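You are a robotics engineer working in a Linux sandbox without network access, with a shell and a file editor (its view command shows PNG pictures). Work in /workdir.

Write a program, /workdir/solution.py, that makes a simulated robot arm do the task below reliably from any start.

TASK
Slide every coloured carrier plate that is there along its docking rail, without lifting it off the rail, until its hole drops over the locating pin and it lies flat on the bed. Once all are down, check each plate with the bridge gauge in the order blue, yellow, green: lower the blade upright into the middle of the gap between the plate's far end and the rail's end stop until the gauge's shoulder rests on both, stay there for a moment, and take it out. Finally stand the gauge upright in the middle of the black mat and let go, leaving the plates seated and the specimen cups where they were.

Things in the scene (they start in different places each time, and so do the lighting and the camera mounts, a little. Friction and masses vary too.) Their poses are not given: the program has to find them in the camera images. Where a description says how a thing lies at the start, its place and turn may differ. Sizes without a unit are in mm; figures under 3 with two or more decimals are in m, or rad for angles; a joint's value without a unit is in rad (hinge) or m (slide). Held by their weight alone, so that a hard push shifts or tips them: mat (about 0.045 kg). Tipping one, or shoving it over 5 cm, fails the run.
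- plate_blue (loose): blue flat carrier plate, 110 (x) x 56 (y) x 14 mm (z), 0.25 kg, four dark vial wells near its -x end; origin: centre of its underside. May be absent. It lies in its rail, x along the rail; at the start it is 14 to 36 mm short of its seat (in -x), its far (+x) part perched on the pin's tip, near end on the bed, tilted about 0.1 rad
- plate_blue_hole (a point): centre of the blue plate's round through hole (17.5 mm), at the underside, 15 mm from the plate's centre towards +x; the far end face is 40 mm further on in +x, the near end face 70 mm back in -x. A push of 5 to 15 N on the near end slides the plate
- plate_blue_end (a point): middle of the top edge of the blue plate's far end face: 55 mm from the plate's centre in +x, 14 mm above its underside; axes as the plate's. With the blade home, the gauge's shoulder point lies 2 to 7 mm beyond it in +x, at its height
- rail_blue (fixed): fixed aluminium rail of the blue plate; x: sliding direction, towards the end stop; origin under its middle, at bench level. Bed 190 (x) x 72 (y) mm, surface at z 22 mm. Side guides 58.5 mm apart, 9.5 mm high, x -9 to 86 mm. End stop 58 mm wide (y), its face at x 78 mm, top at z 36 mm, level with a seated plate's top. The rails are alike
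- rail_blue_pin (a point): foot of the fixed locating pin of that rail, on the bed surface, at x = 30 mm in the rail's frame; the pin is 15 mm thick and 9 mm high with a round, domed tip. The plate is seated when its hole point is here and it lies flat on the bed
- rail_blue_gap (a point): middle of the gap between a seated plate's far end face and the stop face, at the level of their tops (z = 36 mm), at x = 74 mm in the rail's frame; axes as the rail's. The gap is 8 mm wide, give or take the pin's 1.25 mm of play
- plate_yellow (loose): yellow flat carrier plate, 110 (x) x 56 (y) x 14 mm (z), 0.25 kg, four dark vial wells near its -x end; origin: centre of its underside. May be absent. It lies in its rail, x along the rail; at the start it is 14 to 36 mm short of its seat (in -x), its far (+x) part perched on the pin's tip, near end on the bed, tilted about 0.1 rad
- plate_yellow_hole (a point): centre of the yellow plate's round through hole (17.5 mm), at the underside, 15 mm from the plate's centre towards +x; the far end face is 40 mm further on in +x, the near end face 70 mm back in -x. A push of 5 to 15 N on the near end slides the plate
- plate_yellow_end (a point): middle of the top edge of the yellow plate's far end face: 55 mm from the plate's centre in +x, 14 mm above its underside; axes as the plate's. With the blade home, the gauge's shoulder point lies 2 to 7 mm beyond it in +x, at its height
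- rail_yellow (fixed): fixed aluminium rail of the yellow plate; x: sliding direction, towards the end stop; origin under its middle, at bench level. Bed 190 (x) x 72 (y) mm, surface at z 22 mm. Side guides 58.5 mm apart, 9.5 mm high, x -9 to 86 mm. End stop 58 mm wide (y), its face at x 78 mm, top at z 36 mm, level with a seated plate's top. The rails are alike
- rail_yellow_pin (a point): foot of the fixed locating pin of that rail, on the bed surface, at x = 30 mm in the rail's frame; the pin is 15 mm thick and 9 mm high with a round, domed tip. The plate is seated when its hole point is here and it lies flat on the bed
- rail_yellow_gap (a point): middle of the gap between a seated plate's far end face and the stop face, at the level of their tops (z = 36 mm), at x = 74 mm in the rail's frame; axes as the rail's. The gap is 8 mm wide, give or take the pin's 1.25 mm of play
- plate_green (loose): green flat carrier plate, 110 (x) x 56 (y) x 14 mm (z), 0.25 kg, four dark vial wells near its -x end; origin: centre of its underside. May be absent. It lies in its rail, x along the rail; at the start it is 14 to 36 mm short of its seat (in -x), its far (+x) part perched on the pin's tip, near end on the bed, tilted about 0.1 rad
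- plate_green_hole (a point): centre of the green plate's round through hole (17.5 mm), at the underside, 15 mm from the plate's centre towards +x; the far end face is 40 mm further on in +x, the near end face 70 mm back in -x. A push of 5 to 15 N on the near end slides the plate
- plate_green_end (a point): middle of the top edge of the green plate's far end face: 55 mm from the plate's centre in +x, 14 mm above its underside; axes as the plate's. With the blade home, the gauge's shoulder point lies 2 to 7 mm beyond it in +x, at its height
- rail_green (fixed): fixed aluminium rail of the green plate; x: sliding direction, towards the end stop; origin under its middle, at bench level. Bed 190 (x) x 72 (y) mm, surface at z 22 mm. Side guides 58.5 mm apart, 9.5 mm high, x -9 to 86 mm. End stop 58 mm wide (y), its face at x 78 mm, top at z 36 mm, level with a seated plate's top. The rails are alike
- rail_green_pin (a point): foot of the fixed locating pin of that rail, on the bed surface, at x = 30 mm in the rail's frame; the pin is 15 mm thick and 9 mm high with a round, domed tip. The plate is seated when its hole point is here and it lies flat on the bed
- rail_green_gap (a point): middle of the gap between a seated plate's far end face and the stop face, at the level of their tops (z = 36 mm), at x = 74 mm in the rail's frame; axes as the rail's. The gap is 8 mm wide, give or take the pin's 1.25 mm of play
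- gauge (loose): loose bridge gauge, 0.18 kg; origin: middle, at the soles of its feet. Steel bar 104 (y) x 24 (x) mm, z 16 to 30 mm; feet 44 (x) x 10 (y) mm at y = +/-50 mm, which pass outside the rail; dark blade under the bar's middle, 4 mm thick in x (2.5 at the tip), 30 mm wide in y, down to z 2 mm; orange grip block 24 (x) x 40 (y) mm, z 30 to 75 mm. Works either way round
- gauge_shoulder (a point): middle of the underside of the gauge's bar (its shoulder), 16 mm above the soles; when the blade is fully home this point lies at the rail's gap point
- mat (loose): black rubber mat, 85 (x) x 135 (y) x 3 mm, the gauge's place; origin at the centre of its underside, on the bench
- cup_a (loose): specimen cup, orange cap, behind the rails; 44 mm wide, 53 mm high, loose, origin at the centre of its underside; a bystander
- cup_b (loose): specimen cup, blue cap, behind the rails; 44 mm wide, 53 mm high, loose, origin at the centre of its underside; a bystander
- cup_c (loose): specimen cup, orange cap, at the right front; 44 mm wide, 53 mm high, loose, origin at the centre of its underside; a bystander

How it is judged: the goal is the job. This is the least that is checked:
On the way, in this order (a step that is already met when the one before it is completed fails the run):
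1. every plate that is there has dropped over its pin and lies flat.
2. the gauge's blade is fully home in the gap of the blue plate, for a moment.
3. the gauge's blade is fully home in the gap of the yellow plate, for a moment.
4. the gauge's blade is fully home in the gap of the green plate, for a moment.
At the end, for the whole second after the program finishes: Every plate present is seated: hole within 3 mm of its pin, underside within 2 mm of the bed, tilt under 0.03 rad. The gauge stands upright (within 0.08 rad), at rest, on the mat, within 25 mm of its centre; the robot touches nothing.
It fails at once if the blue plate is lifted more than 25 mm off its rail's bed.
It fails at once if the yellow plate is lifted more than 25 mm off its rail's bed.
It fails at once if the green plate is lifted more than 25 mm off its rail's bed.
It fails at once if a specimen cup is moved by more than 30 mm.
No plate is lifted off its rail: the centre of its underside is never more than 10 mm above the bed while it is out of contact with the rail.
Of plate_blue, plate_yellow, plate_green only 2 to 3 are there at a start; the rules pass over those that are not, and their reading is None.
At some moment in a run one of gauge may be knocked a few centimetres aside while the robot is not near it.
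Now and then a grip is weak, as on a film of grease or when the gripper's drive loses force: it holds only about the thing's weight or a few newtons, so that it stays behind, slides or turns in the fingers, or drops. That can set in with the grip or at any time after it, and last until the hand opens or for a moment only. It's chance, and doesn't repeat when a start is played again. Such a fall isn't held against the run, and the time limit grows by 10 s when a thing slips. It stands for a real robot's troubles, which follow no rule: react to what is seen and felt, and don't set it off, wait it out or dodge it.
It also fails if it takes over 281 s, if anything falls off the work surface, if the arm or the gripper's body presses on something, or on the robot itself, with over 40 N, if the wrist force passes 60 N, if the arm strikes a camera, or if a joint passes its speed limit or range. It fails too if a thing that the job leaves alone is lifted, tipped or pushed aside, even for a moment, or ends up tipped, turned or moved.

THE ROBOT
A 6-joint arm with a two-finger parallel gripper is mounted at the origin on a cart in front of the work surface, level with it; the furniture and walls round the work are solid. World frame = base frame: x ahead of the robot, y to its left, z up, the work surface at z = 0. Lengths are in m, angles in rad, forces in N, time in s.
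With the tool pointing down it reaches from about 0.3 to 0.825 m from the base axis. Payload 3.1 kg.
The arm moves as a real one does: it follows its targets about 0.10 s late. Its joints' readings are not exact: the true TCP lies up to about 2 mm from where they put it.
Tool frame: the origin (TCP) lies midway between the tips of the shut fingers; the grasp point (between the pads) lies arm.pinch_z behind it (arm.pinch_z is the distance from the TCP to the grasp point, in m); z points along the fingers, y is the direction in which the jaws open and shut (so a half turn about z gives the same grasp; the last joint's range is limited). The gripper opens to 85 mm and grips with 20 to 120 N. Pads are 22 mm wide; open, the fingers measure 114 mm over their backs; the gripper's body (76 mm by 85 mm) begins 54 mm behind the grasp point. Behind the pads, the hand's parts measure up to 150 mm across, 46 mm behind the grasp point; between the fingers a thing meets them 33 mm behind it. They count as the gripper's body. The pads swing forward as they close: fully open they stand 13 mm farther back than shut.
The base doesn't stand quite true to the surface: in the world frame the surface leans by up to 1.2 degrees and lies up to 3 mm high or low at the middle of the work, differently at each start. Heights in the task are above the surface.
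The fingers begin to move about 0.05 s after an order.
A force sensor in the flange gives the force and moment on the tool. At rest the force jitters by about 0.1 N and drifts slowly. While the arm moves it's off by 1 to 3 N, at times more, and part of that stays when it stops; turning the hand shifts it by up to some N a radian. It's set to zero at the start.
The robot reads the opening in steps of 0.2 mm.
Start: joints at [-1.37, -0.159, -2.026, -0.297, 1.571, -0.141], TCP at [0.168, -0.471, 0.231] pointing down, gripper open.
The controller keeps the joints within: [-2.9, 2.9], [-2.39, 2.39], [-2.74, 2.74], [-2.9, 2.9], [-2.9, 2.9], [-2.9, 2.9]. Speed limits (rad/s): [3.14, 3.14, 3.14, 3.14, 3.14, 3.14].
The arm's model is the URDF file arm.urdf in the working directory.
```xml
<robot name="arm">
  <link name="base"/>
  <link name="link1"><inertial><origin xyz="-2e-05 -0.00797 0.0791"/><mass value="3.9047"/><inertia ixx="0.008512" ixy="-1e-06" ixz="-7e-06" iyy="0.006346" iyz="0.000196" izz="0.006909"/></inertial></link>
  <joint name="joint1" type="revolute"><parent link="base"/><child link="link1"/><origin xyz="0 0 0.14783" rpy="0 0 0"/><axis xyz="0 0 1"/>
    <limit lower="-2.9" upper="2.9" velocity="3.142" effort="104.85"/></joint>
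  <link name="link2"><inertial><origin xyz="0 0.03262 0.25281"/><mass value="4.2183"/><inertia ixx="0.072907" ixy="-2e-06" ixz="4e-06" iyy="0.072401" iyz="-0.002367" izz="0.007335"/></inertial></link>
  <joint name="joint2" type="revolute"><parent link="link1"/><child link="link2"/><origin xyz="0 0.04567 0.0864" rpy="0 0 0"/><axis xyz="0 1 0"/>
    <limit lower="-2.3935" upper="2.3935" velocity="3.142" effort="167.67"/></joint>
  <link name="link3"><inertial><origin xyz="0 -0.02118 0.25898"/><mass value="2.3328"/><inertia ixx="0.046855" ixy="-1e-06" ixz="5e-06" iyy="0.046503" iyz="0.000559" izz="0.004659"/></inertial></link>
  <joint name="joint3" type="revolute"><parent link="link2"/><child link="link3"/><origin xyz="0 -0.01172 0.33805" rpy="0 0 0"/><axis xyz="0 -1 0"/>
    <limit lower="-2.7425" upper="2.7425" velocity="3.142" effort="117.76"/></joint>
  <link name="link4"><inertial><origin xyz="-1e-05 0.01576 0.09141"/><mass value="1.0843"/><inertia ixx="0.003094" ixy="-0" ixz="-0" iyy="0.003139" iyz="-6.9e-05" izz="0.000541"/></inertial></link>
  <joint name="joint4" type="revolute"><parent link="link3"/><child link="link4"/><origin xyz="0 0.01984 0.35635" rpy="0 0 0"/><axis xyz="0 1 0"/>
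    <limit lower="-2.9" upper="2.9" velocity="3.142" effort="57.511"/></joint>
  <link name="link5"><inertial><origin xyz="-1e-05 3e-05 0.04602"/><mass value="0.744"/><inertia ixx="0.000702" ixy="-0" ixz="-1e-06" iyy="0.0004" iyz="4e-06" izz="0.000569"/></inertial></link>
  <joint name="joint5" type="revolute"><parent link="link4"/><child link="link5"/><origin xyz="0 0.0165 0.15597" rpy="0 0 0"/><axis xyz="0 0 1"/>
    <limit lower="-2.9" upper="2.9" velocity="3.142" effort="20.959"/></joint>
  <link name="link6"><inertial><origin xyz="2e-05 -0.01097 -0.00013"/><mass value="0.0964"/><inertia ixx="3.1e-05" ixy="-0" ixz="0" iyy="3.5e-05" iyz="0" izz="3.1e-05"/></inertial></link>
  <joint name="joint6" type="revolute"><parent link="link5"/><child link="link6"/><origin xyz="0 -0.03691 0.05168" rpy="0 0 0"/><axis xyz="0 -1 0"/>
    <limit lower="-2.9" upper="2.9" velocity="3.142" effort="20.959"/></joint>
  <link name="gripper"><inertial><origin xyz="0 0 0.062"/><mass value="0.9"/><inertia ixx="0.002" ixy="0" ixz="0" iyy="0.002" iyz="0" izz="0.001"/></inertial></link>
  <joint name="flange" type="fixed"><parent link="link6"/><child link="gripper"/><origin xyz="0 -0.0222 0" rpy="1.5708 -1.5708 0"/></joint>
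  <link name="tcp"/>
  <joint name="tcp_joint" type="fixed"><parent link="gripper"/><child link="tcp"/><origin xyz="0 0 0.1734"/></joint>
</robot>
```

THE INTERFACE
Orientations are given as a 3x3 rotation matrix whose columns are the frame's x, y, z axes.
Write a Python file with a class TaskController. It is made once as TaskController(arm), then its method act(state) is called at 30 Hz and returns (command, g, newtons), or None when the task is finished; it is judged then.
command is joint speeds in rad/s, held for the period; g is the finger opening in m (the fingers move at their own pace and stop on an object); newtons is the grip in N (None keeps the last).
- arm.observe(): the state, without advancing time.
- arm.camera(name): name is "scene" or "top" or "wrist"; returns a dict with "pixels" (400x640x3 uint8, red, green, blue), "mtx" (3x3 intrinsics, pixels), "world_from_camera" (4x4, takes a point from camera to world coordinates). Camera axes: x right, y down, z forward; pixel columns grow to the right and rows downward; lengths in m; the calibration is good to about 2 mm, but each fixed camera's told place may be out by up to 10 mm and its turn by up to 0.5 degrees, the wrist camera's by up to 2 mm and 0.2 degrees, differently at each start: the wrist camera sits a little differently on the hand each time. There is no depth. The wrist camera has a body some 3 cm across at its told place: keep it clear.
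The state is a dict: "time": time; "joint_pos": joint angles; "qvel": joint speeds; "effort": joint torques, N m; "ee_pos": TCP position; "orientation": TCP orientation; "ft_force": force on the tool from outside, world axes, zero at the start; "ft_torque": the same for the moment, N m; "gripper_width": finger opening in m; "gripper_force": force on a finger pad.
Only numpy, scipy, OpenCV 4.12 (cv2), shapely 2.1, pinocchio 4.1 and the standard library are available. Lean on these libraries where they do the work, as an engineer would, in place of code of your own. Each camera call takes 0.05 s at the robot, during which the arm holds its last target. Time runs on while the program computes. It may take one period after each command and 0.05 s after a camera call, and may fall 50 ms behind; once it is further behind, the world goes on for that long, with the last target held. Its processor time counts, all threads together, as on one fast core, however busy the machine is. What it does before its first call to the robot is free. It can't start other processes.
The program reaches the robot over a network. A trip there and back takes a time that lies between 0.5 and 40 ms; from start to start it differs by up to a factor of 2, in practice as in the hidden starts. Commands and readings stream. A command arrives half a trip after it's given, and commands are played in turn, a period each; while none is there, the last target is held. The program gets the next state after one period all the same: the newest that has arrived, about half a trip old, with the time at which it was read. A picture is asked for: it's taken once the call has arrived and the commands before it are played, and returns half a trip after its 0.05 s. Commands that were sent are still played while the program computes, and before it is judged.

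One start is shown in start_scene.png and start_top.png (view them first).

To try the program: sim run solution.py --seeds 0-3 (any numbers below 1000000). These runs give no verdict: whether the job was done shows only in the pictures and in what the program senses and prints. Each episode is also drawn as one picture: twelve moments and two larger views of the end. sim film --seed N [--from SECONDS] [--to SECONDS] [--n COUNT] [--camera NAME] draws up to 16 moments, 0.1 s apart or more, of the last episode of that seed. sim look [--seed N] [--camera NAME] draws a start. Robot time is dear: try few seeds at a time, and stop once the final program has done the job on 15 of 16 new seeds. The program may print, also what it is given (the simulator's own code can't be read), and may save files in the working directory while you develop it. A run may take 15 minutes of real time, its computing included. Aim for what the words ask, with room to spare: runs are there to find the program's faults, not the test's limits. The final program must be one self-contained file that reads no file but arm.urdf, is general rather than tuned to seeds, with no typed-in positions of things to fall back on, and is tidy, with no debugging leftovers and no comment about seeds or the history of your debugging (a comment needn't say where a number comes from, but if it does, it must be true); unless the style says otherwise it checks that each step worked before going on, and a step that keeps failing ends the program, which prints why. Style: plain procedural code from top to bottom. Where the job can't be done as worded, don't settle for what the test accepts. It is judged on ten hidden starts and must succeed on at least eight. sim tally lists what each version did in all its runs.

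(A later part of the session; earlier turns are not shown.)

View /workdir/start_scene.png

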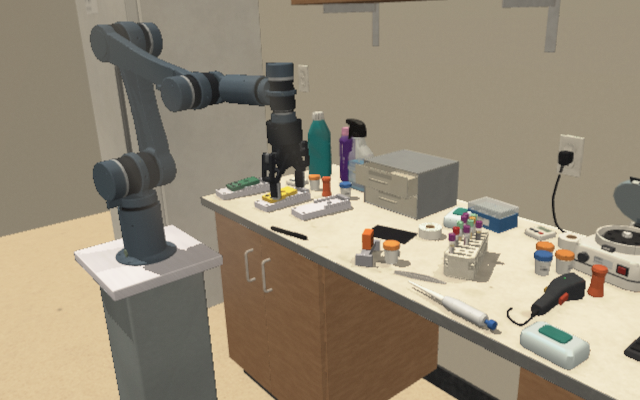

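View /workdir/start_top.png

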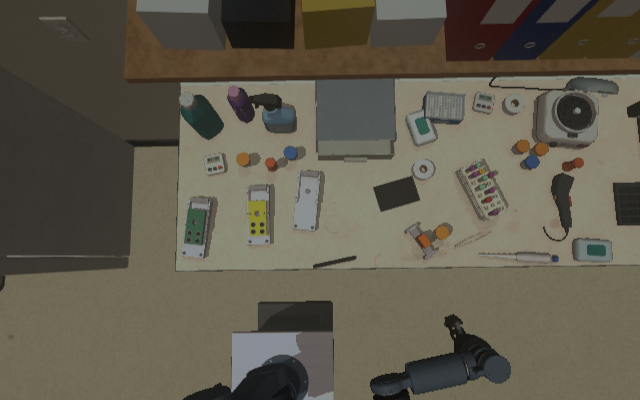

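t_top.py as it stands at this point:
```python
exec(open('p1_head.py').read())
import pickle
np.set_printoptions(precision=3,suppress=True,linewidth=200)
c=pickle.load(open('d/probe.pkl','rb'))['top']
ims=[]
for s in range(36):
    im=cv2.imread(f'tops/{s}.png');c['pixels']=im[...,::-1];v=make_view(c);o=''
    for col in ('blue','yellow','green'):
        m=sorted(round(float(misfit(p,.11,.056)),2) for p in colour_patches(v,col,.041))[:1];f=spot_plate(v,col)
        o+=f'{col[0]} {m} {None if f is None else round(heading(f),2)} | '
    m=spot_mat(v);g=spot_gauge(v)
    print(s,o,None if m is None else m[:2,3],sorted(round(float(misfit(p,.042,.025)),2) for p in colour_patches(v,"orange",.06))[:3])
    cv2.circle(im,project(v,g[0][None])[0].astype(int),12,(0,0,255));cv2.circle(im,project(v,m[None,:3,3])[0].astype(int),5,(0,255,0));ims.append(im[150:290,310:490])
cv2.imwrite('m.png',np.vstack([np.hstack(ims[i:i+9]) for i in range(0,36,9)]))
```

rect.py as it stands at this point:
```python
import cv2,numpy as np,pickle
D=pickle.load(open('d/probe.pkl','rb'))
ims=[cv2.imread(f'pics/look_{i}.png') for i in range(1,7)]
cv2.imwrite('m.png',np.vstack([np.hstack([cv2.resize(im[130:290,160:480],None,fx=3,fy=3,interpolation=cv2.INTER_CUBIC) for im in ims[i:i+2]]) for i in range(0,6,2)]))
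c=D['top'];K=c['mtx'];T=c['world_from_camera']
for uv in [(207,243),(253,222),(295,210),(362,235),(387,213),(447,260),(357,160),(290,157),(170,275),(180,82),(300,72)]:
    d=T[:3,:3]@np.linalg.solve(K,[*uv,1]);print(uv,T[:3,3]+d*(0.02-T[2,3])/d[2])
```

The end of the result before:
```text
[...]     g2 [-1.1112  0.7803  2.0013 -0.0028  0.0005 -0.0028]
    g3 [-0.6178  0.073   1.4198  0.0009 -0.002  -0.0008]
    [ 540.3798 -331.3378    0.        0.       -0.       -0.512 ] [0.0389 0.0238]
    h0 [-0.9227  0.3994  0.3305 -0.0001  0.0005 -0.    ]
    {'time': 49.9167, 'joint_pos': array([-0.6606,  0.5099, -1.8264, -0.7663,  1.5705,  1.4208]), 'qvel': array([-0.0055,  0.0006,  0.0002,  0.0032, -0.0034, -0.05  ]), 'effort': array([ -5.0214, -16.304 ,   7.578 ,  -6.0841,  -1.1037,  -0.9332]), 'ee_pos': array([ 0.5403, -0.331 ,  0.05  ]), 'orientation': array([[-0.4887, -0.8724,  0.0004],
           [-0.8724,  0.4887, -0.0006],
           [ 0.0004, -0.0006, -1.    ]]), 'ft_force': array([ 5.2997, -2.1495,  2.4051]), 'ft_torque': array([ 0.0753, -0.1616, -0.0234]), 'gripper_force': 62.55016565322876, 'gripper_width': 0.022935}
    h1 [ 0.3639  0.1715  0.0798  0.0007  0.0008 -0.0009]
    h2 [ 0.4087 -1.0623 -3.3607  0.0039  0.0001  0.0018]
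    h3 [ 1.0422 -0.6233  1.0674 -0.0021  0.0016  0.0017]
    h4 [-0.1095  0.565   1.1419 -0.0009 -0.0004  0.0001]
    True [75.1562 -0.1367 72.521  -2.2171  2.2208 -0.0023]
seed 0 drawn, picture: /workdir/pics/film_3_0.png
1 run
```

```bash
cd /workdir; cat > t_log.py <<'E'
exec(open('p1_head.py').read());exec(open('p2_motion.py').read());exec(open('viz.py').read())
import pickle
D,L=pickle.load(open('d/x1.pkl','rb'))
np.set_printoptions(precision=1,suppress=True,linewidth=200)
for i,(s,q,t) in enumerate(L):
    if t in('touch','push','insert','home','up','back') and (s['time']<17 or s['time']>50) and i%(3 if t in('push','insert') else 2)==0: print(t,round(s['time'],2),s['ee_pos']*1000,(s['ee_pos']-tool_pose(L[i-4][1])[:3,3])*1000,s['ft_force'])
for i in range(1480,1580,2):
    s,q,t=L[i];print(t,round(s['time'],2),(s['joint_pos']-L[i-4][1])*1000,(q-L[i-1][1])*1000,s['ft_force'])
mont([D[k].rgb[...,::-1].astype(np.uint8) for k in ['yellow1','yellow2','blue1','g0','g1','g2','h0','h1','h2','h3','h4','h5']],3)
c=pickle.load(open('d/probe.pkl','rb'))['top'];c['pixels']=cv2.imread('tops/19.png')[...,::-1];print(sh(spot_plate(make_view(c),'blue')))
E
python t_log.py
```

View /workdir/m.png

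```text
touch 5.46 [464.8 -47.1  37. ] [-0.2 -0.8  2.5] [-8.2 -3.7 -0.9]
touch 5.53 [465.  -47.1  33.6] [ 0.  -0.8  2.4] [-7.5 -3.7 -0.3]
touch 5.59 [465.4 -47.3  32.7] [ 0.4 -1.1  1.6] [-8.2 -3.3  0.1]
touch 5.66 [465.2 -47.4  31.8] [ 0.3 -1.1  0.7] [-7.2 -3.2 -0.1]
touch 5.72 [465.  -47.3  31.1] [ 0.  -1.1 -0. ] [-7.1 -3.8  0.4]
touch 5.79 [464.8 -47.3  30.6] [-0.2 -1.  -0.5] [-7.2 -3.7  0.4]
touch 5.86 [464.7 -47.2  30.4] [-0.3 -1.  -0.8] [-7.3 -2.9  0.1]
touch 5.92 [464.7 -47.2  30.3] [-0.3 -1.  -0.8] [-7.1 -3.1  0.3]
touch 5.99 [464.5 -47.2  29.8] [-0.5 -0.9 -1.1] [-7.1 -2.6 -0. ]
touch 6.06 [464.2 -47.1  29.1] [-0.8 -0.8 -1.2] [-7.2 -3.   0.1]
touch 6.12 [464.3 -47.1  28.8] [-0.6 -0.9 -1. ] [-7.4 -2.8 -0.1]
touch 6.19 [464.5 -47.2  28.5] [-0.4 -0.9 -0.7] [-7.4 -3.1 -0.4]
touch 6.26 [464.7 -47.2  28.2] [-0.2 -1.  -0.5] [-7.5 -3.1 -0.1]
touch 6.33 [464.9 -47.   27.9] [-0.1 -0.8 -0.3] [-7.5 -3.4  0.2]
touch 6.39 [465.1 -46.7  27.6] [ 0.1 -0.4 -0.1] [-7.3 -3.5  0.1]
touch 6.46 [465.3 -46.4  27.2] [ 0.3 -0.1  0.1] [-7.5 -3.3 -0.1]
touch 6.53 [465.5 -46.   26.8] [0.5 0.3 0.3] [-7.7 -3.4 -0.2]
touch 6.59 [465.6 -45.8  26.4] [0.7 0.5 0.4] [-7.6 -3.1 -0.1]
touch 6.66 [465.6 -45.7  25.9] [0.7 0.6 0.4] [-7.2 -3.   0.5]
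touch 6.72 [465.1 -45.5  25. ] [0.2 0.7 0. ] [-6.4 -3.1  1.6]
up 6.79 [465.3 -45.6  24.9] [0.4 0.7 0.5] [-15.1  -1.5  10.6]
up 6.86 [465.3 -45.6  24.9] [0.4 0.7 1. ] [-17.6  -1.1  13.1]
up 6.92 [465.2 -45.6  25. ] [0.2 0.6 0. ] [-10.6  -2.    4. ]
push 6.96 [464.9 -45.6  25.2] [-0.2  0.4 -1.2] [-7.5 -3.4 -0.1]
push 7.06 [464.  -45.3  26. ] [-1.3  0.3 -3. ] [-7.6 -3.5 -0.3]
push 7.16 [463.8 -45.1  26.9] [-1.5  0.4 -2.1] [-7.5 -2.9  0.4]
push 7.26 [464.  -45.1  28. ] [-1.3  0.5 -1. ] [-7.5 -3.  -0.6]
push 7.36 [464.2 -45.1  28.7] [-1.1  0.5 -0.3] [-7.2 -3.4 -0.6]
push 7.46 [464.5 -45.2  29. ] [-0.8  0.4 -0. ] [-7.8 -3.1 -0.9]
push 7.56 [467.3 -45.5  31.1] [0.8 0.  2.2] [-7.2 -2.9 -0.4]
push 7.66 [469.8 -45.7  32.6] [ 2.1 -0.2  3.6] [-7.3 -2.9 -0.3]
push 7.76 [470.3 -45.6  31.2] [ 1.5 -0.1  2.2] [-7.5 -2.7 -0.3]
push 7.86 [470.8 -45.5  29.7] [0.7 0.  0.7] [-7.2 -3.3  0.3]
push 7.96 [471.5 -45.4  28.7] [ 0.3  0.1 -0.2] [-7.7 -3.3 -0.1]
push 8.06 [472.5 -45.5  28.3] [-0.  -0.1 -0.6] [-8.1 -3.1  0.4]
push 8.16 [473.6 -45.6  28.3] [-0.1 -0.2 -0.6] [-8.5 -3.2  0.7]
push 8.26 [474.7 -45.6  28.3] [-0.2 -0.2 -0.6] [-8.  -3.4  0.5]
push 8.36 [475.8 -45.5  28.3] [-0.2 -0.1 -0.5] [-8.7 -4.   0.1]
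push 8.46 [477.  -45.5  28.4] [-0.2 -0.1 -0.5] [-8.5 -3.2 -0.4]
push 8.56 [478.3 -45.5  28.6] [-0.1 -0.2 -0.3] [-8.3 -3.1 -0.4]
push 8.66 [479.6 -45.5  28.7] [-0.  -0.2 -0.1] [-8.6 -3.7 -1.1]
push 8.76 [480.9 -45.5  28.8] [ 0.  -0.2  0. ] [-7.9 -2.9 -0.7]
push 8.86 [482.1 -45.5  28.8] [ 0.  -0.2  0. ] [-8.5 -3.3 -1.2]
push 8.96 [483.3 -45.5  28.8] [ 0.  -0.2  0. ] [-8.5 -3.6 -0.7]
push 9.06 [484.5 -45.4  28.8] [ 0.  -0.2  0.1] [-9.1 -3.5 -0.8]
push 9.16 [485.7 -45.3  28.8] [ 0.1 -0.   0.1] [-8.4 -3.3 -0.6]
push 9.26 [486.9 -45.1  28.8] [0.1 0.1 0.1] [-8.8 -3.5 -0.2]
push 9.36 [488.2 -45.   28.8] [0.1 0.1 0.1] [-8.3 -2.9 -0.5]
push 9.46 [489.3 -45.   28.8] [0.1 0.2 0. ] [-8.6 -3.4 -0.3]
push 9.56 [490.5 -45.   28.8] [0.1 0.2 0.1] [-8.3 -3.2 -0.4]
push 9.66 [491.7 -45.   28.7] [0.1 0.2 0. ] [-8.6 -4.1 -0.1]
push 9.76 [492.9 -44.9  28.7] [0.1 0.1 0. ] [-8.6 -4.   0. ]
push 9.86 [494.1 -44.9  28.7] [0.1 0.1 0. ] [-9.1 -3.6  0.2]
push 9.96 [495.3 -44.9  28.7] [0.1 0.2 0. ] [-8.8 -3.9  0.6]
push 10.06 [496.5 -44.9  28.7] [0.1 0.1 0. ] [-8.5 -2.9  0.7]
push 10.16 [497.7 -44.9  28.6] [0.1 0.1 0. ] [-8.5 -2.9  0.6]
push 10.26 [498.9 -44.8  28.6] [0.1 0.2 0. ] [-8.8 -3.3  0.3]
push 10.36 [500.1 -44.8  28.6] [0.1 0.2 0. ] [-7.9 -3.9  0.3]
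push 10.46 [501.2 -44.9  28.5] [-0.   0.  -0.1] [-7.8 -3.2 -0.1]
push 10.56 [502.4 -45.   28.5] [-0.1 -0.1 -0.1] [-8.1 -3.   0.1]
push 10.66 [503.6 -45.1  28.5] [-0.1 -0.2 -0.1] [-7.2 -3.8  0.1]
push 10.76 [504.8 -45.1  28.5] [-0.1 -0.2 -0. ] [-8.2 -3.6  0.3]
push 10.86 [506.  -45.   28.5] [-0.1 -0.2 -0. ] [-8.  -3.3  0.3]
push 10.96 [507.2 -45.   28.5] [-0.1 -0.2 -0. ] [-7.6 -3.1 -0.5]
push 11.06 [508.4 -45.   28.5] [-0.1 -0.2 -0. ] [-7.5 -3.5 -0.3]
push 11.16 [509.5 -45.   28.5] [-0.1 -0.2 -0. ] [-9.3 -3.2  0.1]
push 11.26 [510.3 -45.8  28.4] [-0.6 -1.  -0.1] [-15.3  -2.6   5.6]
back 11.32 [510.5 -46.6  28.3] [-1.2 -1.8 -0.2] [-24.   -2.2  12.2]
back 11.39 [510.7 -46.6  28.2] [-1.8 -1.9 -0.3] [-32.   -2.   19.9]
back 11.46 [510.7 -46.7  28.2] [-2.  -1.9 -0.3] [-31.1  -2.1  19.5]
insert 55.52 [535.7 231.2  96.6] [-0.6  0.1 -1.1] [ 2.1 -0.1 -1.8]
insert 55.62 [535.7 231.2  96.6] [-0.6  0.1 -1.1] [ 1.9  0.1 -1.6]
insert 55.72 [535.7 231.2  96.6] [-0.6  0.1 -1.1] [ 1.6  0.2 -1.5]
insert 55.82 [535.7 231.2  96.6] [-0.6  0.1 -1.1] [ 1.4 -0.  -1.8]
insert 55.92 [535.7 231.2  96.6] [-0.6  0.1 -1.1] [ 1.7  0.  -1.8]
insert 56.02 [535.7 231.2  96.6] [-0.6  0.1 -0.8] [ 1.4 -0.2 -1.8]
insert 56.12 [535.7 231.2  96.4] [-0.6  0.1 -0. ] [ 2.  -0.  -1.1]
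insert 56.22 [535.3 231.1  95. ] [-0.9  0.  -0.4] [ 1.2 -0.3 -2.3]
insert 56.32 [535.5 231.2  93.9] [-0.8  0.  -0.5] [ 1.4 -0.1 -2.4]
insert 56.42 [536.6 231.5  93.9] [0.3 0.4 0.5] [ 1.2 -0.3 -1.4]
insert 56.52 [537.4 231.5  93.5] [1.1 0.4 1.2] [ 1.6 -0.4 -1.5]
insert 56.62 [538.  231.6  93.1] [1.7 0.5 1.7] [ 1.6 -0.2 -1.4]
insert 56.72 [537.5 231.4  91.6] [1.3 0.3 1.3] [ 1.7 -0.1 -1.2]
insert 56.82 [536.5 231.1  89.5] [ 0.3 -0.   0.1] [ 1.1 -0.7 -1.3]
insert 56.92 [536.  230.9  88. ] [-0.2 -0.2 -0.3] [ 1.6 -0.5 -1.5]
insert 57.02 [535.8 230.9  86.9] [-0.4 -0.2 -0.5] [ 1.1 -0.2 -1.1]
insert 57.12 [535.8 230.9  85.9] [-0.4 -0.2 -0.4] [ 1.   0.  -1.9]
insert 57.22 [535.9 230.9  85. ] [-0.3 -0.2 -0.3] [ 1.1 -0.5 -1.5]
insert 57.32 [536.  230.9  84.1] [-0.2 -0.2 -0.3] [ 0.8  0.  -1.2]
insert 57.42 [536.  230.9  83.2] [-0.2 -0.1 -0.2] [ 1.2  0.2 -1.1]
insert 57.52 [536.1 231.   82.2] [-0.1 -0.1 -0.1] [ 1.5 -0.3 -0.9]
insert 57.62 [536.1 231.   81.3] [-0.1 -0.1 -0.1] [ 1.2 -0.3 -2.1]
insert 57.72 [536.1 231.1  80.3] [-0.1  0.1 -0.1] [ 1.3 -0.2 -1.7]
insert 57.82 [536.  231.2  79.3] [-0.1  0.2 -0. ] [ 1.7 -0.5 -1.2]
insert 57.92 [536.1 231.2  78.3] [-0.1  0.1 -0. ] [ 1.4 -0.2 -1.6]
insert 58.02 [536.3 230.8  77.3] [ 0.1 -0.3 -0. ] [ 1.2  0.4 -1.5]
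insert 58.12 [536.3 230.8  76.3] [ 0.1 -0.3 -0. ] [ 1.3  0.2 -1.5]
insert 58.22 [536.9 230.9  76.2] [ 0.8 -0.1  0.9] [ 0.3 -0.4  2.5]
home 58.32 [537.5 231.1  76.2] [1.4 0.  1.8] [-0.6 -0.8  7.6]
home 58.38 [537.8 231.2  76.2] [1.7 0.1 2.5] [-0.6 -0.5  8.9]
home 58.45 [537.8 231.2  76.2] [1.7 0.2 2.5] [-1.  -0.8  8.8]
home 58.52 [537.8 231.2  76.2] [1.7 0.2 2.5] [-0.9 -0.8  8.8]
home 58.58 [537.8 231.2  76.2] [1.7 0.2 2.5] [-0.9 -0.6  9.1]
home 58.65 [537.8 231.2  76.2] [1.7 0.2 2.5] [-1.  -0.9  9. ]
home 58.72 [537.8 231.2  76.2] [1.7 0.2 2.5] [-0.9 -0.7  8.4]
lift 50.65 [-0.4  1.3 -1.1 -1.9 -0.8 -1.3] [ -0.  -11.6   3.   14.5   0.   -0. ] [ 8.  -3.6  7. ]
lift 50.72 [-1.   4.7 -4.4  2.9 -1.2 -1.3] [  0.  -15.    4.9  19.8   0.    0. ] [ 5.2 -3.4 -2.5]
lift 50.78 [-0.8  8.4 -9.2  6.5 -1.1 -1.3] [  0.  -15.5   6.5  22.    0.    0. ] [ 4.1 -2.3 -5. ]
lift 50.85 [-0.6  9.7 -9.3  5.  -1.1 -1.3] [  0.  -13.3   7.   20.3   0.    0. ] [ 3.2 -1.4 -2.8]
lift 50.92 [-0.6 10.  -8.2  1.9 -1.1 -1.3] [ 0.  -9.3  5.8 15.1  0.   0. ] [ 3.1 -2.4 -2.1]
lift 50.98 [-0.5 10.4 -8.  -1.3 -1.1 -1.3] [ 0.  -4.8  3.3  8.1  0.  -0. ] [ 4.1 -2.2 -2.4]
lift 51.05 [-0.6 10.6 -8.5 -4.3 -1.1 -1.3] [ 0.  -1.1  0.8  1.9  0.   0. ] [ 4.1 -2.8 -0.8]
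lift 51.12 [-0.5 10.5 -8.7 -5.1 -1.  -1.3] [0. 0. 0. 0. 0. 0.] [ 3.5 -3.4 -1. ]
lift 51.18 [-0.6  8.1 -6.7 -2.1 -1.1 -1.3] [0. 0. 0. 0. 0. 0.] [ 4.3 -2.9 -1.8]
lift 51.25 [-0.6  4.2 -3.   1.3 -1.1 -1.3] [0. 0. 0. 0. 0. 0.] [ 4.9 -2.6 -2.2]
lift 51.32 [-0.6  0.8  0.2  2.7 -1.1  0.2] [0. 0. 0. 0. 0. 0.] [ 4.9 -3.3 -1.7]
lift 51.38 [-0.6 -1.6  2.3  3.1 -1.1  0.8] [0. 0. 0. 0. 0. 0.] [ 4.7 -3.3 -2.2]
lift 51.45 [-0.6 -3.   3.4  3.1 -1.1  1.1] [0. 0. 0. 0. 0. 0.] [ 4.5 -2.6 -2.1]
lift 51.52 [-0.6 -3.5  3.6  3.1 -0.5  1.2] [0. 0. 0. 0. 0. 0.] [ 4.8 -2.4 -2.1]
lift 51.58 [-0.6 -3.5  3.5  3.1  0.3  1.3] [0. 0. 0. 0. 0. 0.] [ 4.7 -2.6 -2. ]
 51.72 [-0.6 -3.5  3.5  3.1  1.   1.3] [ 0.2 -0.2 -0.2 -0.1 -0.   0. ] [ 4.7 -3.  -1.8]
 51.78 [-0.6 -3.5  3.5  3.1  1.1  1.2] [ 0.8 -0.9 -1.2 -0.3 -0.   0.1] [ 4.8 -2.7 -2.1]
 51.85 [-0.7 -3.3  3.8  3.2  1.1  1.2] [ 1.8 -2.  -2.7 -0.7 -0.   0.2] [ 4.5 -3.2 -2.1]
 51.92 [-1.5 -2.1  5.5  3.7  1.1  1.1] [ 3.1 -3.4 -4.6 -1.2 -0.   0.4] [ 4.4 -3.6 -2.6]
 51.98 [-2.7 -1.8  6.   2.1  1.1  0.7] [ 4.8 -5.  -6.7 -1.7 -0.   0.6] [ 4.3 -3.8 -1.5]
 52.05 [-5.3 -1.8  3.5  0.5  1.1  0. ] [ 6.6 -6.7 -8.9 -2.2 -0.   1. ] [ 4.3 -3.9 -2.4]
 52.12 [-7.  -1.5  0.4 -0.4 -7.1  0.3] [  8.6  -8.4 -11.   -2.6  -0.    1.4] [ 2.1 -6.7 -2.4]
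 52.18 [-2.4 -1.7 -2.  -0.9 -1.6  0.5] [ 10.8  -9.9 -12.8  -2.8  -0.    2. ] [ 5.1 -2.6 -3. ]
 52.25 [ 0.9 -2.2 -3.  -1.3 -1.5  0.6] [ 13.1 -11.1 -14.2  -2.9  -0.    2.8] [ 4.4 -3.4 -2.1]
 52.32 [ 1.5 -2.6 -3.2 -1.3 -1.8  0.8] [ 15.5 -12.  -15.   -2.8  -0.    3.7] [ 3.4 -4.9 -1.5]
 52.38 [ 2.4 -2.8 -3.1 -1.2 -6.   1. ] [ 17.9 -12.5 -15.2  -2.6  -0.    4.7] [ 2.8 -5.1 -2.4]
 52.45 [ 3.  -3.  -2.8 -1.1 -5.7  1.3] [ 20.3 -12.4 -14.8  -2.2  -0.    5.9] [ 3.8 -4.7  0.7]
 52.52 [ 3.6 -3.  -2.5 -0.9 -5.6  1.5] [ 22.6 -11.8 -13.7  -1.7  -0.    7.1] [ 3.6 -4.3 -2. ]
 52.58 [ 4.  -2.9 -2.  -0.8 -5.5  1.8] [ 24.7 -10.7 -12.1  -1.2  -0.    8.4] [ 3.7 -3.7 -1.9]
 52.65 [ 4.4 -2.8 -1.5 -0.6 -5.4  2. ] [26.4 -9.  -9.9 -0.7 -0.   9.5] [ 4.4 -2.1 -1.4]
 52.72 [ 4.8 -2.5 -0.9 -0.5 -5.3  2.1] [27.8 -6.9 -7.3 -0.2 -0.  10.5] [ 3.8 -0.6 -2.1]
 52.78 [ 5.  -2.2 -0.4 -0.5 -5.3  2.2] [28.6 -4.5 -4.6  0.2 -0.  11.2] [ 5.  -1.6 -3.5]
 52.85 [ 5.  -1.9  0.2 -0.4 -5.2  2.1] [28.8 -2.  -1.7  0.5  0.  11.6] [ 5.1 -1.4 -1.1]
 52.92 [ 5.1 -1.5  0.6 -0.7 -5.2  2. ] [28.5  0.6  1.1  0.8  0.  11.6] [ 2.8 -3.6 -1. ]
 52.98 [ 5.8 -1.2  1.  -1.5 -5.2  1.8] [27.5  2.8  3.6  1.   0.  11.2] [ 2.1 -3.1 -0.7]
 53.05 [ 7.8 -1.6  0.2 -3.  -5.2  1.5] [26.   4.7  5.8  1.2  0.  10.6] [ 3.6 -2.7 -0.3]
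 53.12 [11.4 -5.4 -5.4 -4.7 -5.3  1.3] [24.1  6.2  7.4  1.4  0.   9.6] [ 1.2 -1.6 -1.2]
 53.18 [13.4 -7.3 -7.6 -7.1  3.2  0.9] [21.8  7.1  8.5  1.6  0.   8.6] [ 2.5  1.5 -0.7]
 53.25 [12.2 -8.2 -7.6 -7.5  1.5  0.6] [19.2  7.4  9.   1.7  0.   7.4] [ 2.9 -2.5 -0.7]
 53.32 [12.  -8.7 -8.  -7.3  3.1  0.4] [16.6  7.3  8.9  1.7  0.   6.2] [ 1.2  0.3 -1.2]
 53.38 [11.4 -8.9 -8.4 -7.4  3.   0.1] [13.9  6.8  8.4  1.7  0.   5.1] [ 0.9  0.9 -2.2]
 53.45 [11.1 -9.2 -8.7 -7.4  2.9 -0. ] [11.2  5.9  7.4  1.5  0.   4. ] [ 0.7 -0.2 -0. ]
 53.52 [10.8 -9.4 -9.1 -7.5  2.8 -0.1] [8.6 4.9 6.1 1.3 0.  3. ] [ 1.6 -1.  -2. ]
 53.58 [10.4 -9.6 -9.5 -7.6  2.7 -0.2] [6.3 3.7 4.6 1.  0.  2.1] [ 0.7  0.3 -3.4]
 53.65 [10.  -9.3 -9.1 -7.   2.7 -0.2] [4.2 2.5 3.2 0.7 0.  1.4] [ 2.2  0.7 -1.6]
 53.72 [ 8.1 -7.2 -7.1 -5.3  2.7 -0.2] [2.4 1.5 1.9 0.4 0.  0.8] [ 1.1  1.1 -2.1]
 53.78 [ 4.7 -3.8 -4.3 -3.2  2.6 -0.1] [1.  0.6 0.8 0.2 0.  0.3] [ 1.3 -0.2 -1.8]
 53.85 [ 1.6 -0.7 -1.9 -1.4  2.5 -0. ] [0.2 0.1 0.2 0.  0.  0.1] [ 1.5 -0.1 -1.8]
 53.92 [-0.7  1.5 -0.1 -0.2  0.8  0.1] [0. 0. 0. 0. 0. 0.] [ 1.3 -0.6 -2. ]
 53.98 [-1.5  2.8  1.2  0.6 -0.2  0.2] [0. 0. 0. 0. 0. 0.] [ 1.  -0.6 -1.5]
[ 518.9 -140.4   41.     0.     0.     3.1]
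```

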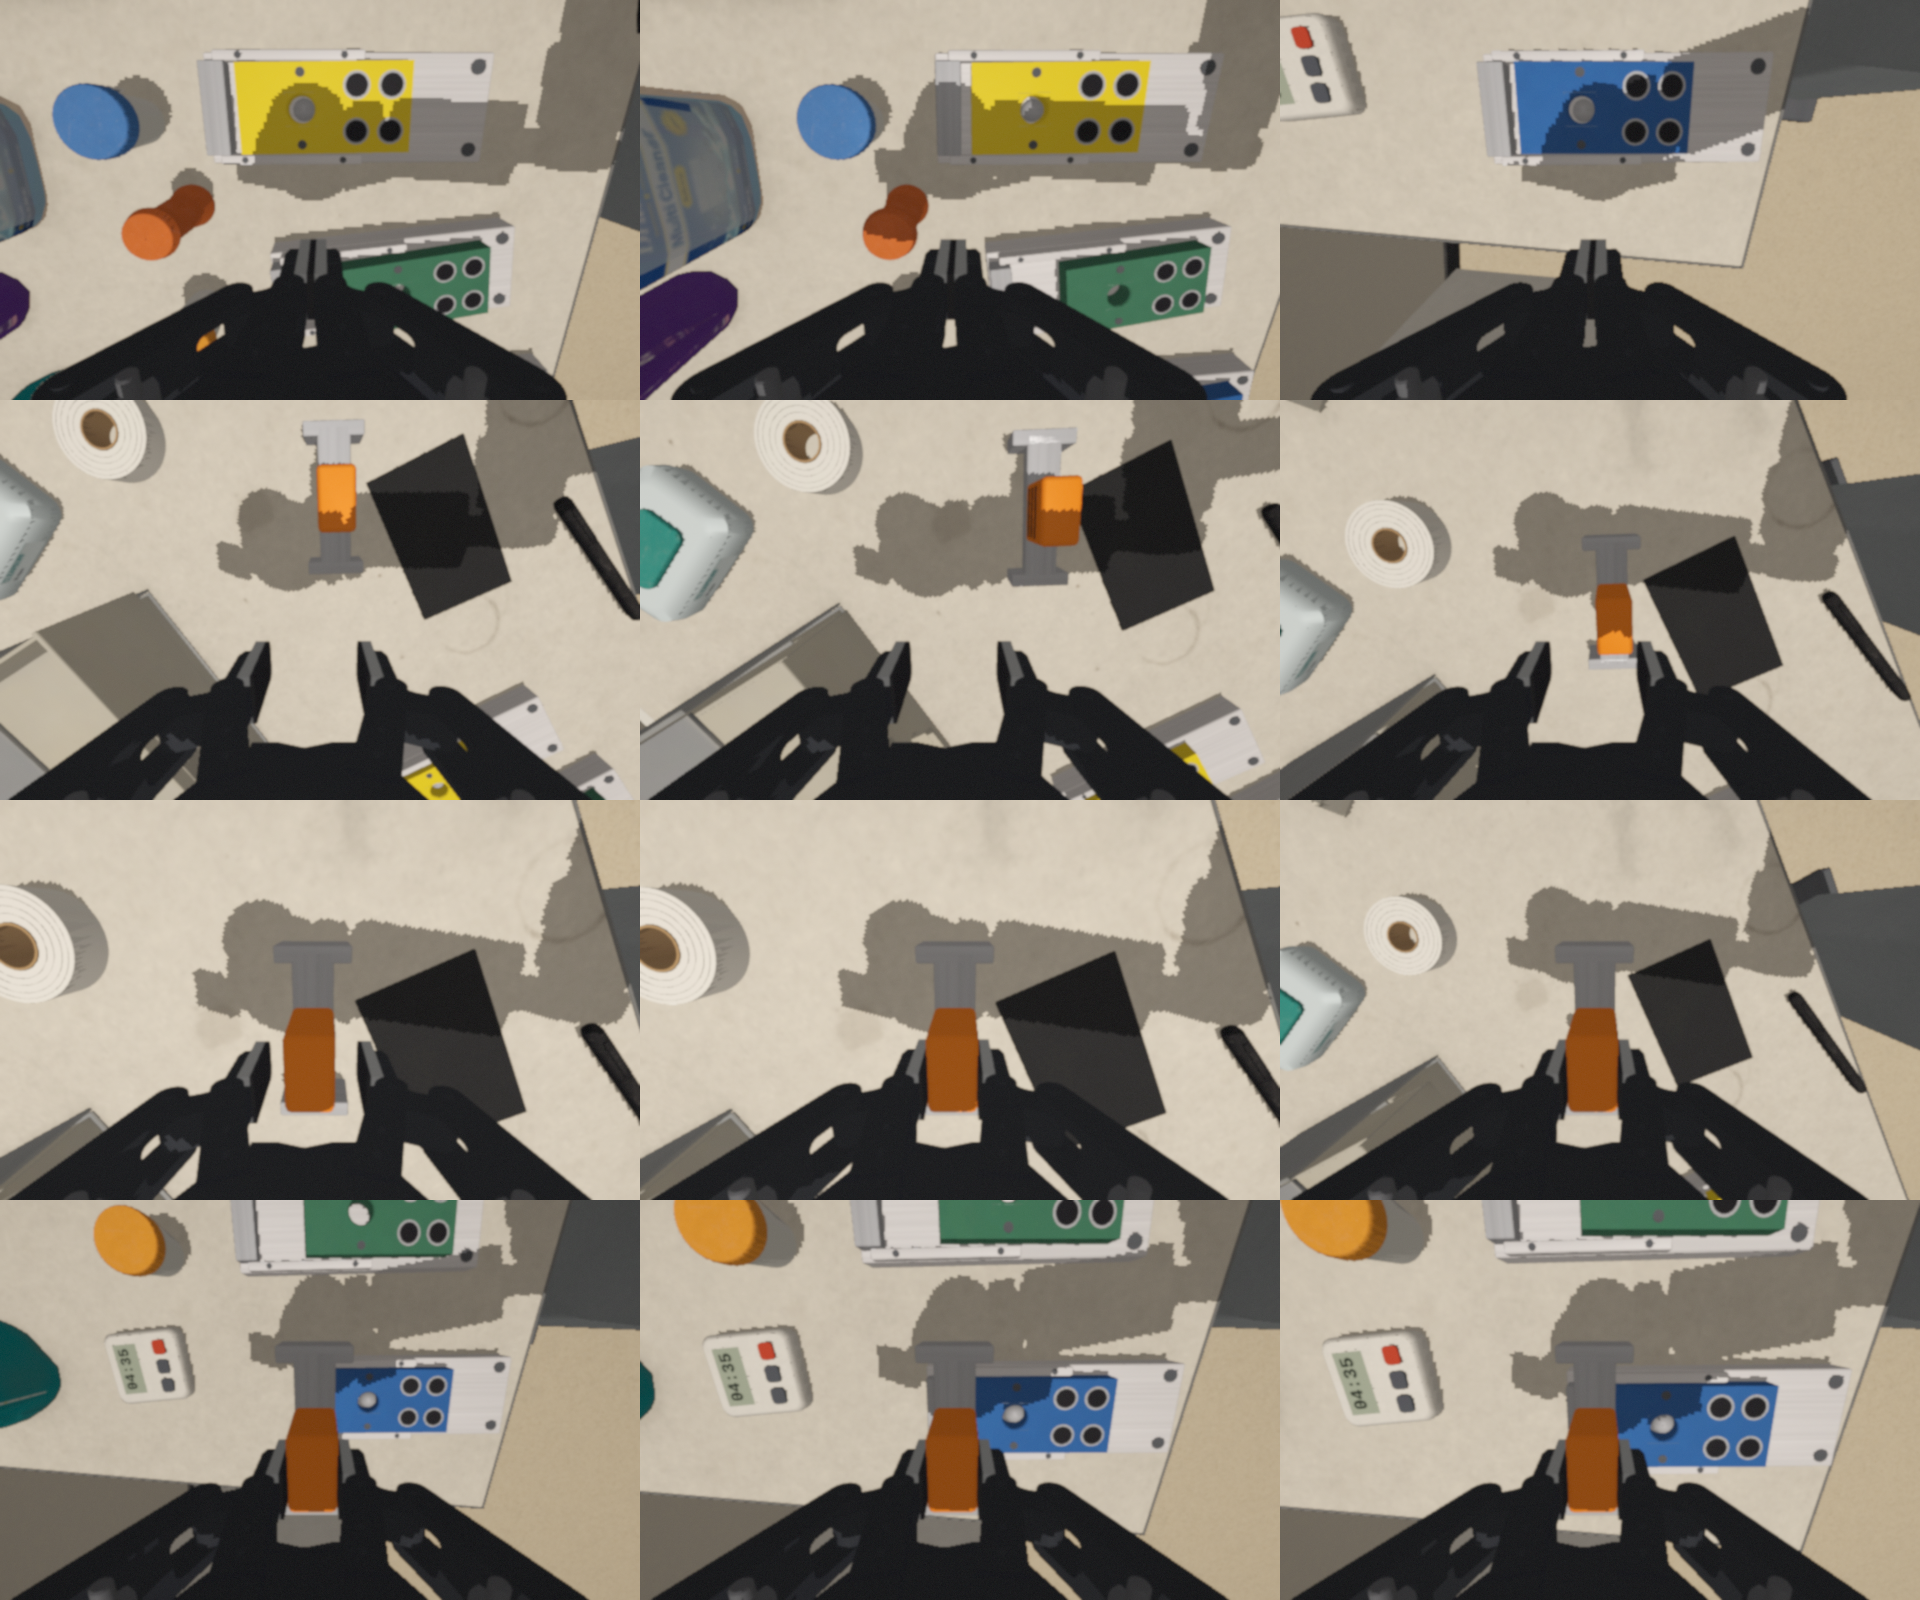

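```bash
cd /workdir; cat > t_cal.py <<'E'
exec(open('p1_head.py').read());exec(open('viz.py').read())
import pickle
D,L=pickle.load(open('d/x1.pkl','rb'))
ro={'y':pose(.575,-.045,.037,rz=.02),'b':pose(.477,.224,.040,rz=.11)}
keys=[k for k in D if k[0] in 'yb' and k[-1]!='0'];P={};R={}
for k in keys:
    col=k[:-1];P[k]=fit_plate(D[k],col,ro[k[0]]);R[k]=fit_rail(D[k],P[k],np.eye(4));print(k,sh(R[k]),sh(between(R[k],P[k])))
# bundle: one rail pose per view, one plate-in-rail pose per plate, shared geometry
def geo(g):
    gs=np.array([(x,y,31.6,g[3]) for x in g[:2] for y in(-g[2],g[2])])*MM
    bs=np.array([(g[4],y,22.2,g[6]) for y in(-g[5],g[5])])*MM
    w=np.array([(x,y,g[11],g[10]) for x in g[7:9] for y in(-g[9],g[9])])*MM
    return disc_edges(gs),disc_edges(bs),disc_edges(w)
g=np.array([3,70,33,2,-86,28,4.5,-42,-20,14,7,14.4,0]);n=len(g)
x=np.r_[g,[16.2,0,0]*2,np.zeros(6*len(keys))]
def frames(x,i,k):
    r=R[k]@pose(*(x[n+6+6*i:n+12+6*i]*[MM,MM,MM,.01,.01,.01]));j=n+3*(k[0]=='b')
    return r,r@pose(x[j]*MM,x[j+1]*MM,.022,rz=x[j+2]*.01)
for it in range(4):
    M=[]
    for i,k in enumerate(keys):
        r,p=frames(x,i,k);e=geo(x)
        M.append([match_edges(D[k],r,e[0],1.5),match_edges(D[k],r,e[1],2),match_edges(D[k],p,e[2],2),match_edges(D[k],p,outline_edges(D[k],p,corners(PLATE_BOX),k[:-1]),2)])
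    def res(x):
        o=[];e=geo(x)
        for i,k in enumerate(keys):
            r,p=frames(x,i,k)
            for j,(f,pts,m) in enumerate(zip((r,r,p,p),(e[0][0],e[1][0],e[2][0],M[i][3][0]),M[i])):
                if len(pts)==len(m[0]): o.append((((project(D[k],apply(f,pts))-m[1])*m[2]).sum(1)-(x[12] if j==3 else 0))*m[3])
            same=[frames(x,a,b)[0][:3,3] for a,b in enumerate(keys) if b[0]==k[0] and b!='yellow5']
            if k!='yellow5': o.append((r[:3,3]-np.mean(same,0))*1000*1.)
        o.append([(x[n]+x[n+3]-32.5)*10])
        return np.concatenate(o)
    s=least_squares(res,x,loss='soft_l1',f_scale=.3);x=s.x;print(x[:n+6],np.median(abs(s.fun)))
ims=[]
for i,k in enumerate(keys):
    r,p=frames(x,i,k);print(k,sh(r))
    if k[-1] in '12':
        X,Y=np.meshgrid(np.arange(.01,.1,.0001),np.arange(.04,-.04,-.0001))
        u=project(D[k],apply(r,np.c_[X.ravel(),Y.ravel(),X.ravel()*0+.036])).reshape(*X.shape,2).astype(np.float32)
        im=cv2.remap(D[k].rgb[...,::-1],u,None,cv2.INTER_CUBIC).clip(0,255)
        pr=im[200:600].mean(0);d=np.abs(np.gradient(pr,axis=0)).sum(1)
        print('  edges',[round(10+j*.1,1) for j in range(560,890) if d[j]==d[j-8:j+9].max() and d[j]>.6])
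        for t in (300,780): im[::8,t-100]=(0,0,255)
        ims.append(im.astype(np.uint8))
mont(ims,2)
E
python t_cal.py
```

View /workdir/m.png

```text
yellow1 [559.2178 -45.3543   0.9067  -0.0047   0.0064   0.0125] [15.5444 -0.3167 22.8645  0.0143 -0.0249  0.0185]
yellow2 [558.1521 -45.3463  -0.3116   0.0083   0.0096   0.0211] [16.0131 -0.4732 24.1624  0.0008 -0.032   0.0074]
yellow3 [559.8039 -44.6132   1.8309   0.0082   0.0095   0.0133] [15.4358 -0.5085 23.1038 -0.0015 -0.0214  0.0166]
yellow4 [559.1043 -45.3039   1.3956  -0.0019   0.0097   0.0262] [15.6518 -0.1243 21.3505  0.0111 -0.0156  0.0005]
yellow5 [560.9727 -45.3144   1.7375   0.0056   0.013    0.0131] [15.6374 -0.4041 23.2459  0.0055 -0.0354  0.0171]
blue1 [461.926  222.6977   3.713   -0.0021   0.0139   0.1099] [15.3492 -0.3325 22.8616  0.0093 -0.0428  0.0001]
blue2 [460.8998 222.1908   3.2466  -0.0009   0.0144   0.1182] [15.783  -0.3817 23.1102  0.0036 -0.0288 -0.0109]
blue3 [462.5429 223.2705   4.7674   0.0135   0.0048   0.1169] [15.6218 -0.2824 22.6933 -0.0033 -0.0199 -0.0076]
[  3.8695  70.1197  32.6968   1.7928 -85.6793  27.1954   4.701  -42.1754 -20.0488  14.0714   6.5677  14.4201   0.1615  16.2725  -0.2358   1.0395  16.2275  -0.349   -0.6924] 0.17670495960140814
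[  3.8746  70.1296  32.6857   1.7833 -85.7601  27.1863   4.7891 -42.2217 -20.1033  14.0734   6.6084  14.3205   0.1479  16.262   -0.27     1.149   16.238   -0.3512  -0.6842] 0.16997180618128865
[  3.8986  70.1175  32.6576   1.7885 -85.6947  27.1602   4.8066 -42.1808 -20.0893  14.0583   6.6123  14.2929   0.1853  16.2486  -0.2672   1.1655  16.2514  -0.3859  -0.6507] 0.17725661191960054
[  3.9269  70.1349  32.6664   1.7843 -85.7455  27.1824   4.8    -42.172  -20.0801  14.0646   6.6127  14.3468   0.1697  16.2545  -0.2679   1.1733  16.2455  -0.3776  -0.6606] 0.2098404998426353
yellow1 [558.8944 -45.0308   2.3696   0.0133  -0.0067   0.0181]
  edges [71.0, 74.3, 78.0, 82.3, 85.9, 90.4, 94.0]
yellow2 [558.6026 -45.17     2.102    0.0176  -0.0062   0.0174]
  edges [66.1, 67.4, 71.7, 78.1, 79.8, 81.7, 91.6, 94.9, 98.5]
yellow3 [559.2246 -44.6329   2.9437   0.0174  -0.0102   0.0183]
yellow4 [558.9454 -44.8731   1.94     0.0093  -0.0072   0.0178]
yellow5 [560.8789 -45.411    3.1429   0.0127  -0.0019   0.0183]
blue1 [461.5222 222.936    5.0955   0.0109  -0.0033   0.115 ]
  edges [71.2, 74.6, 78.3, 82.8, 84.3, 86.8, 88.3, 90.7, 94.3]
blue2 [461.224  222.593    4.9441   0.0108  -0.0025   0.1146]
  edges [71.5, 77.9, 82.7, 89.7, 94.7, 98.0]
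blue3 [462.0062 223.2295   5.7173   0.0107  -0.0102   0.1153]
```

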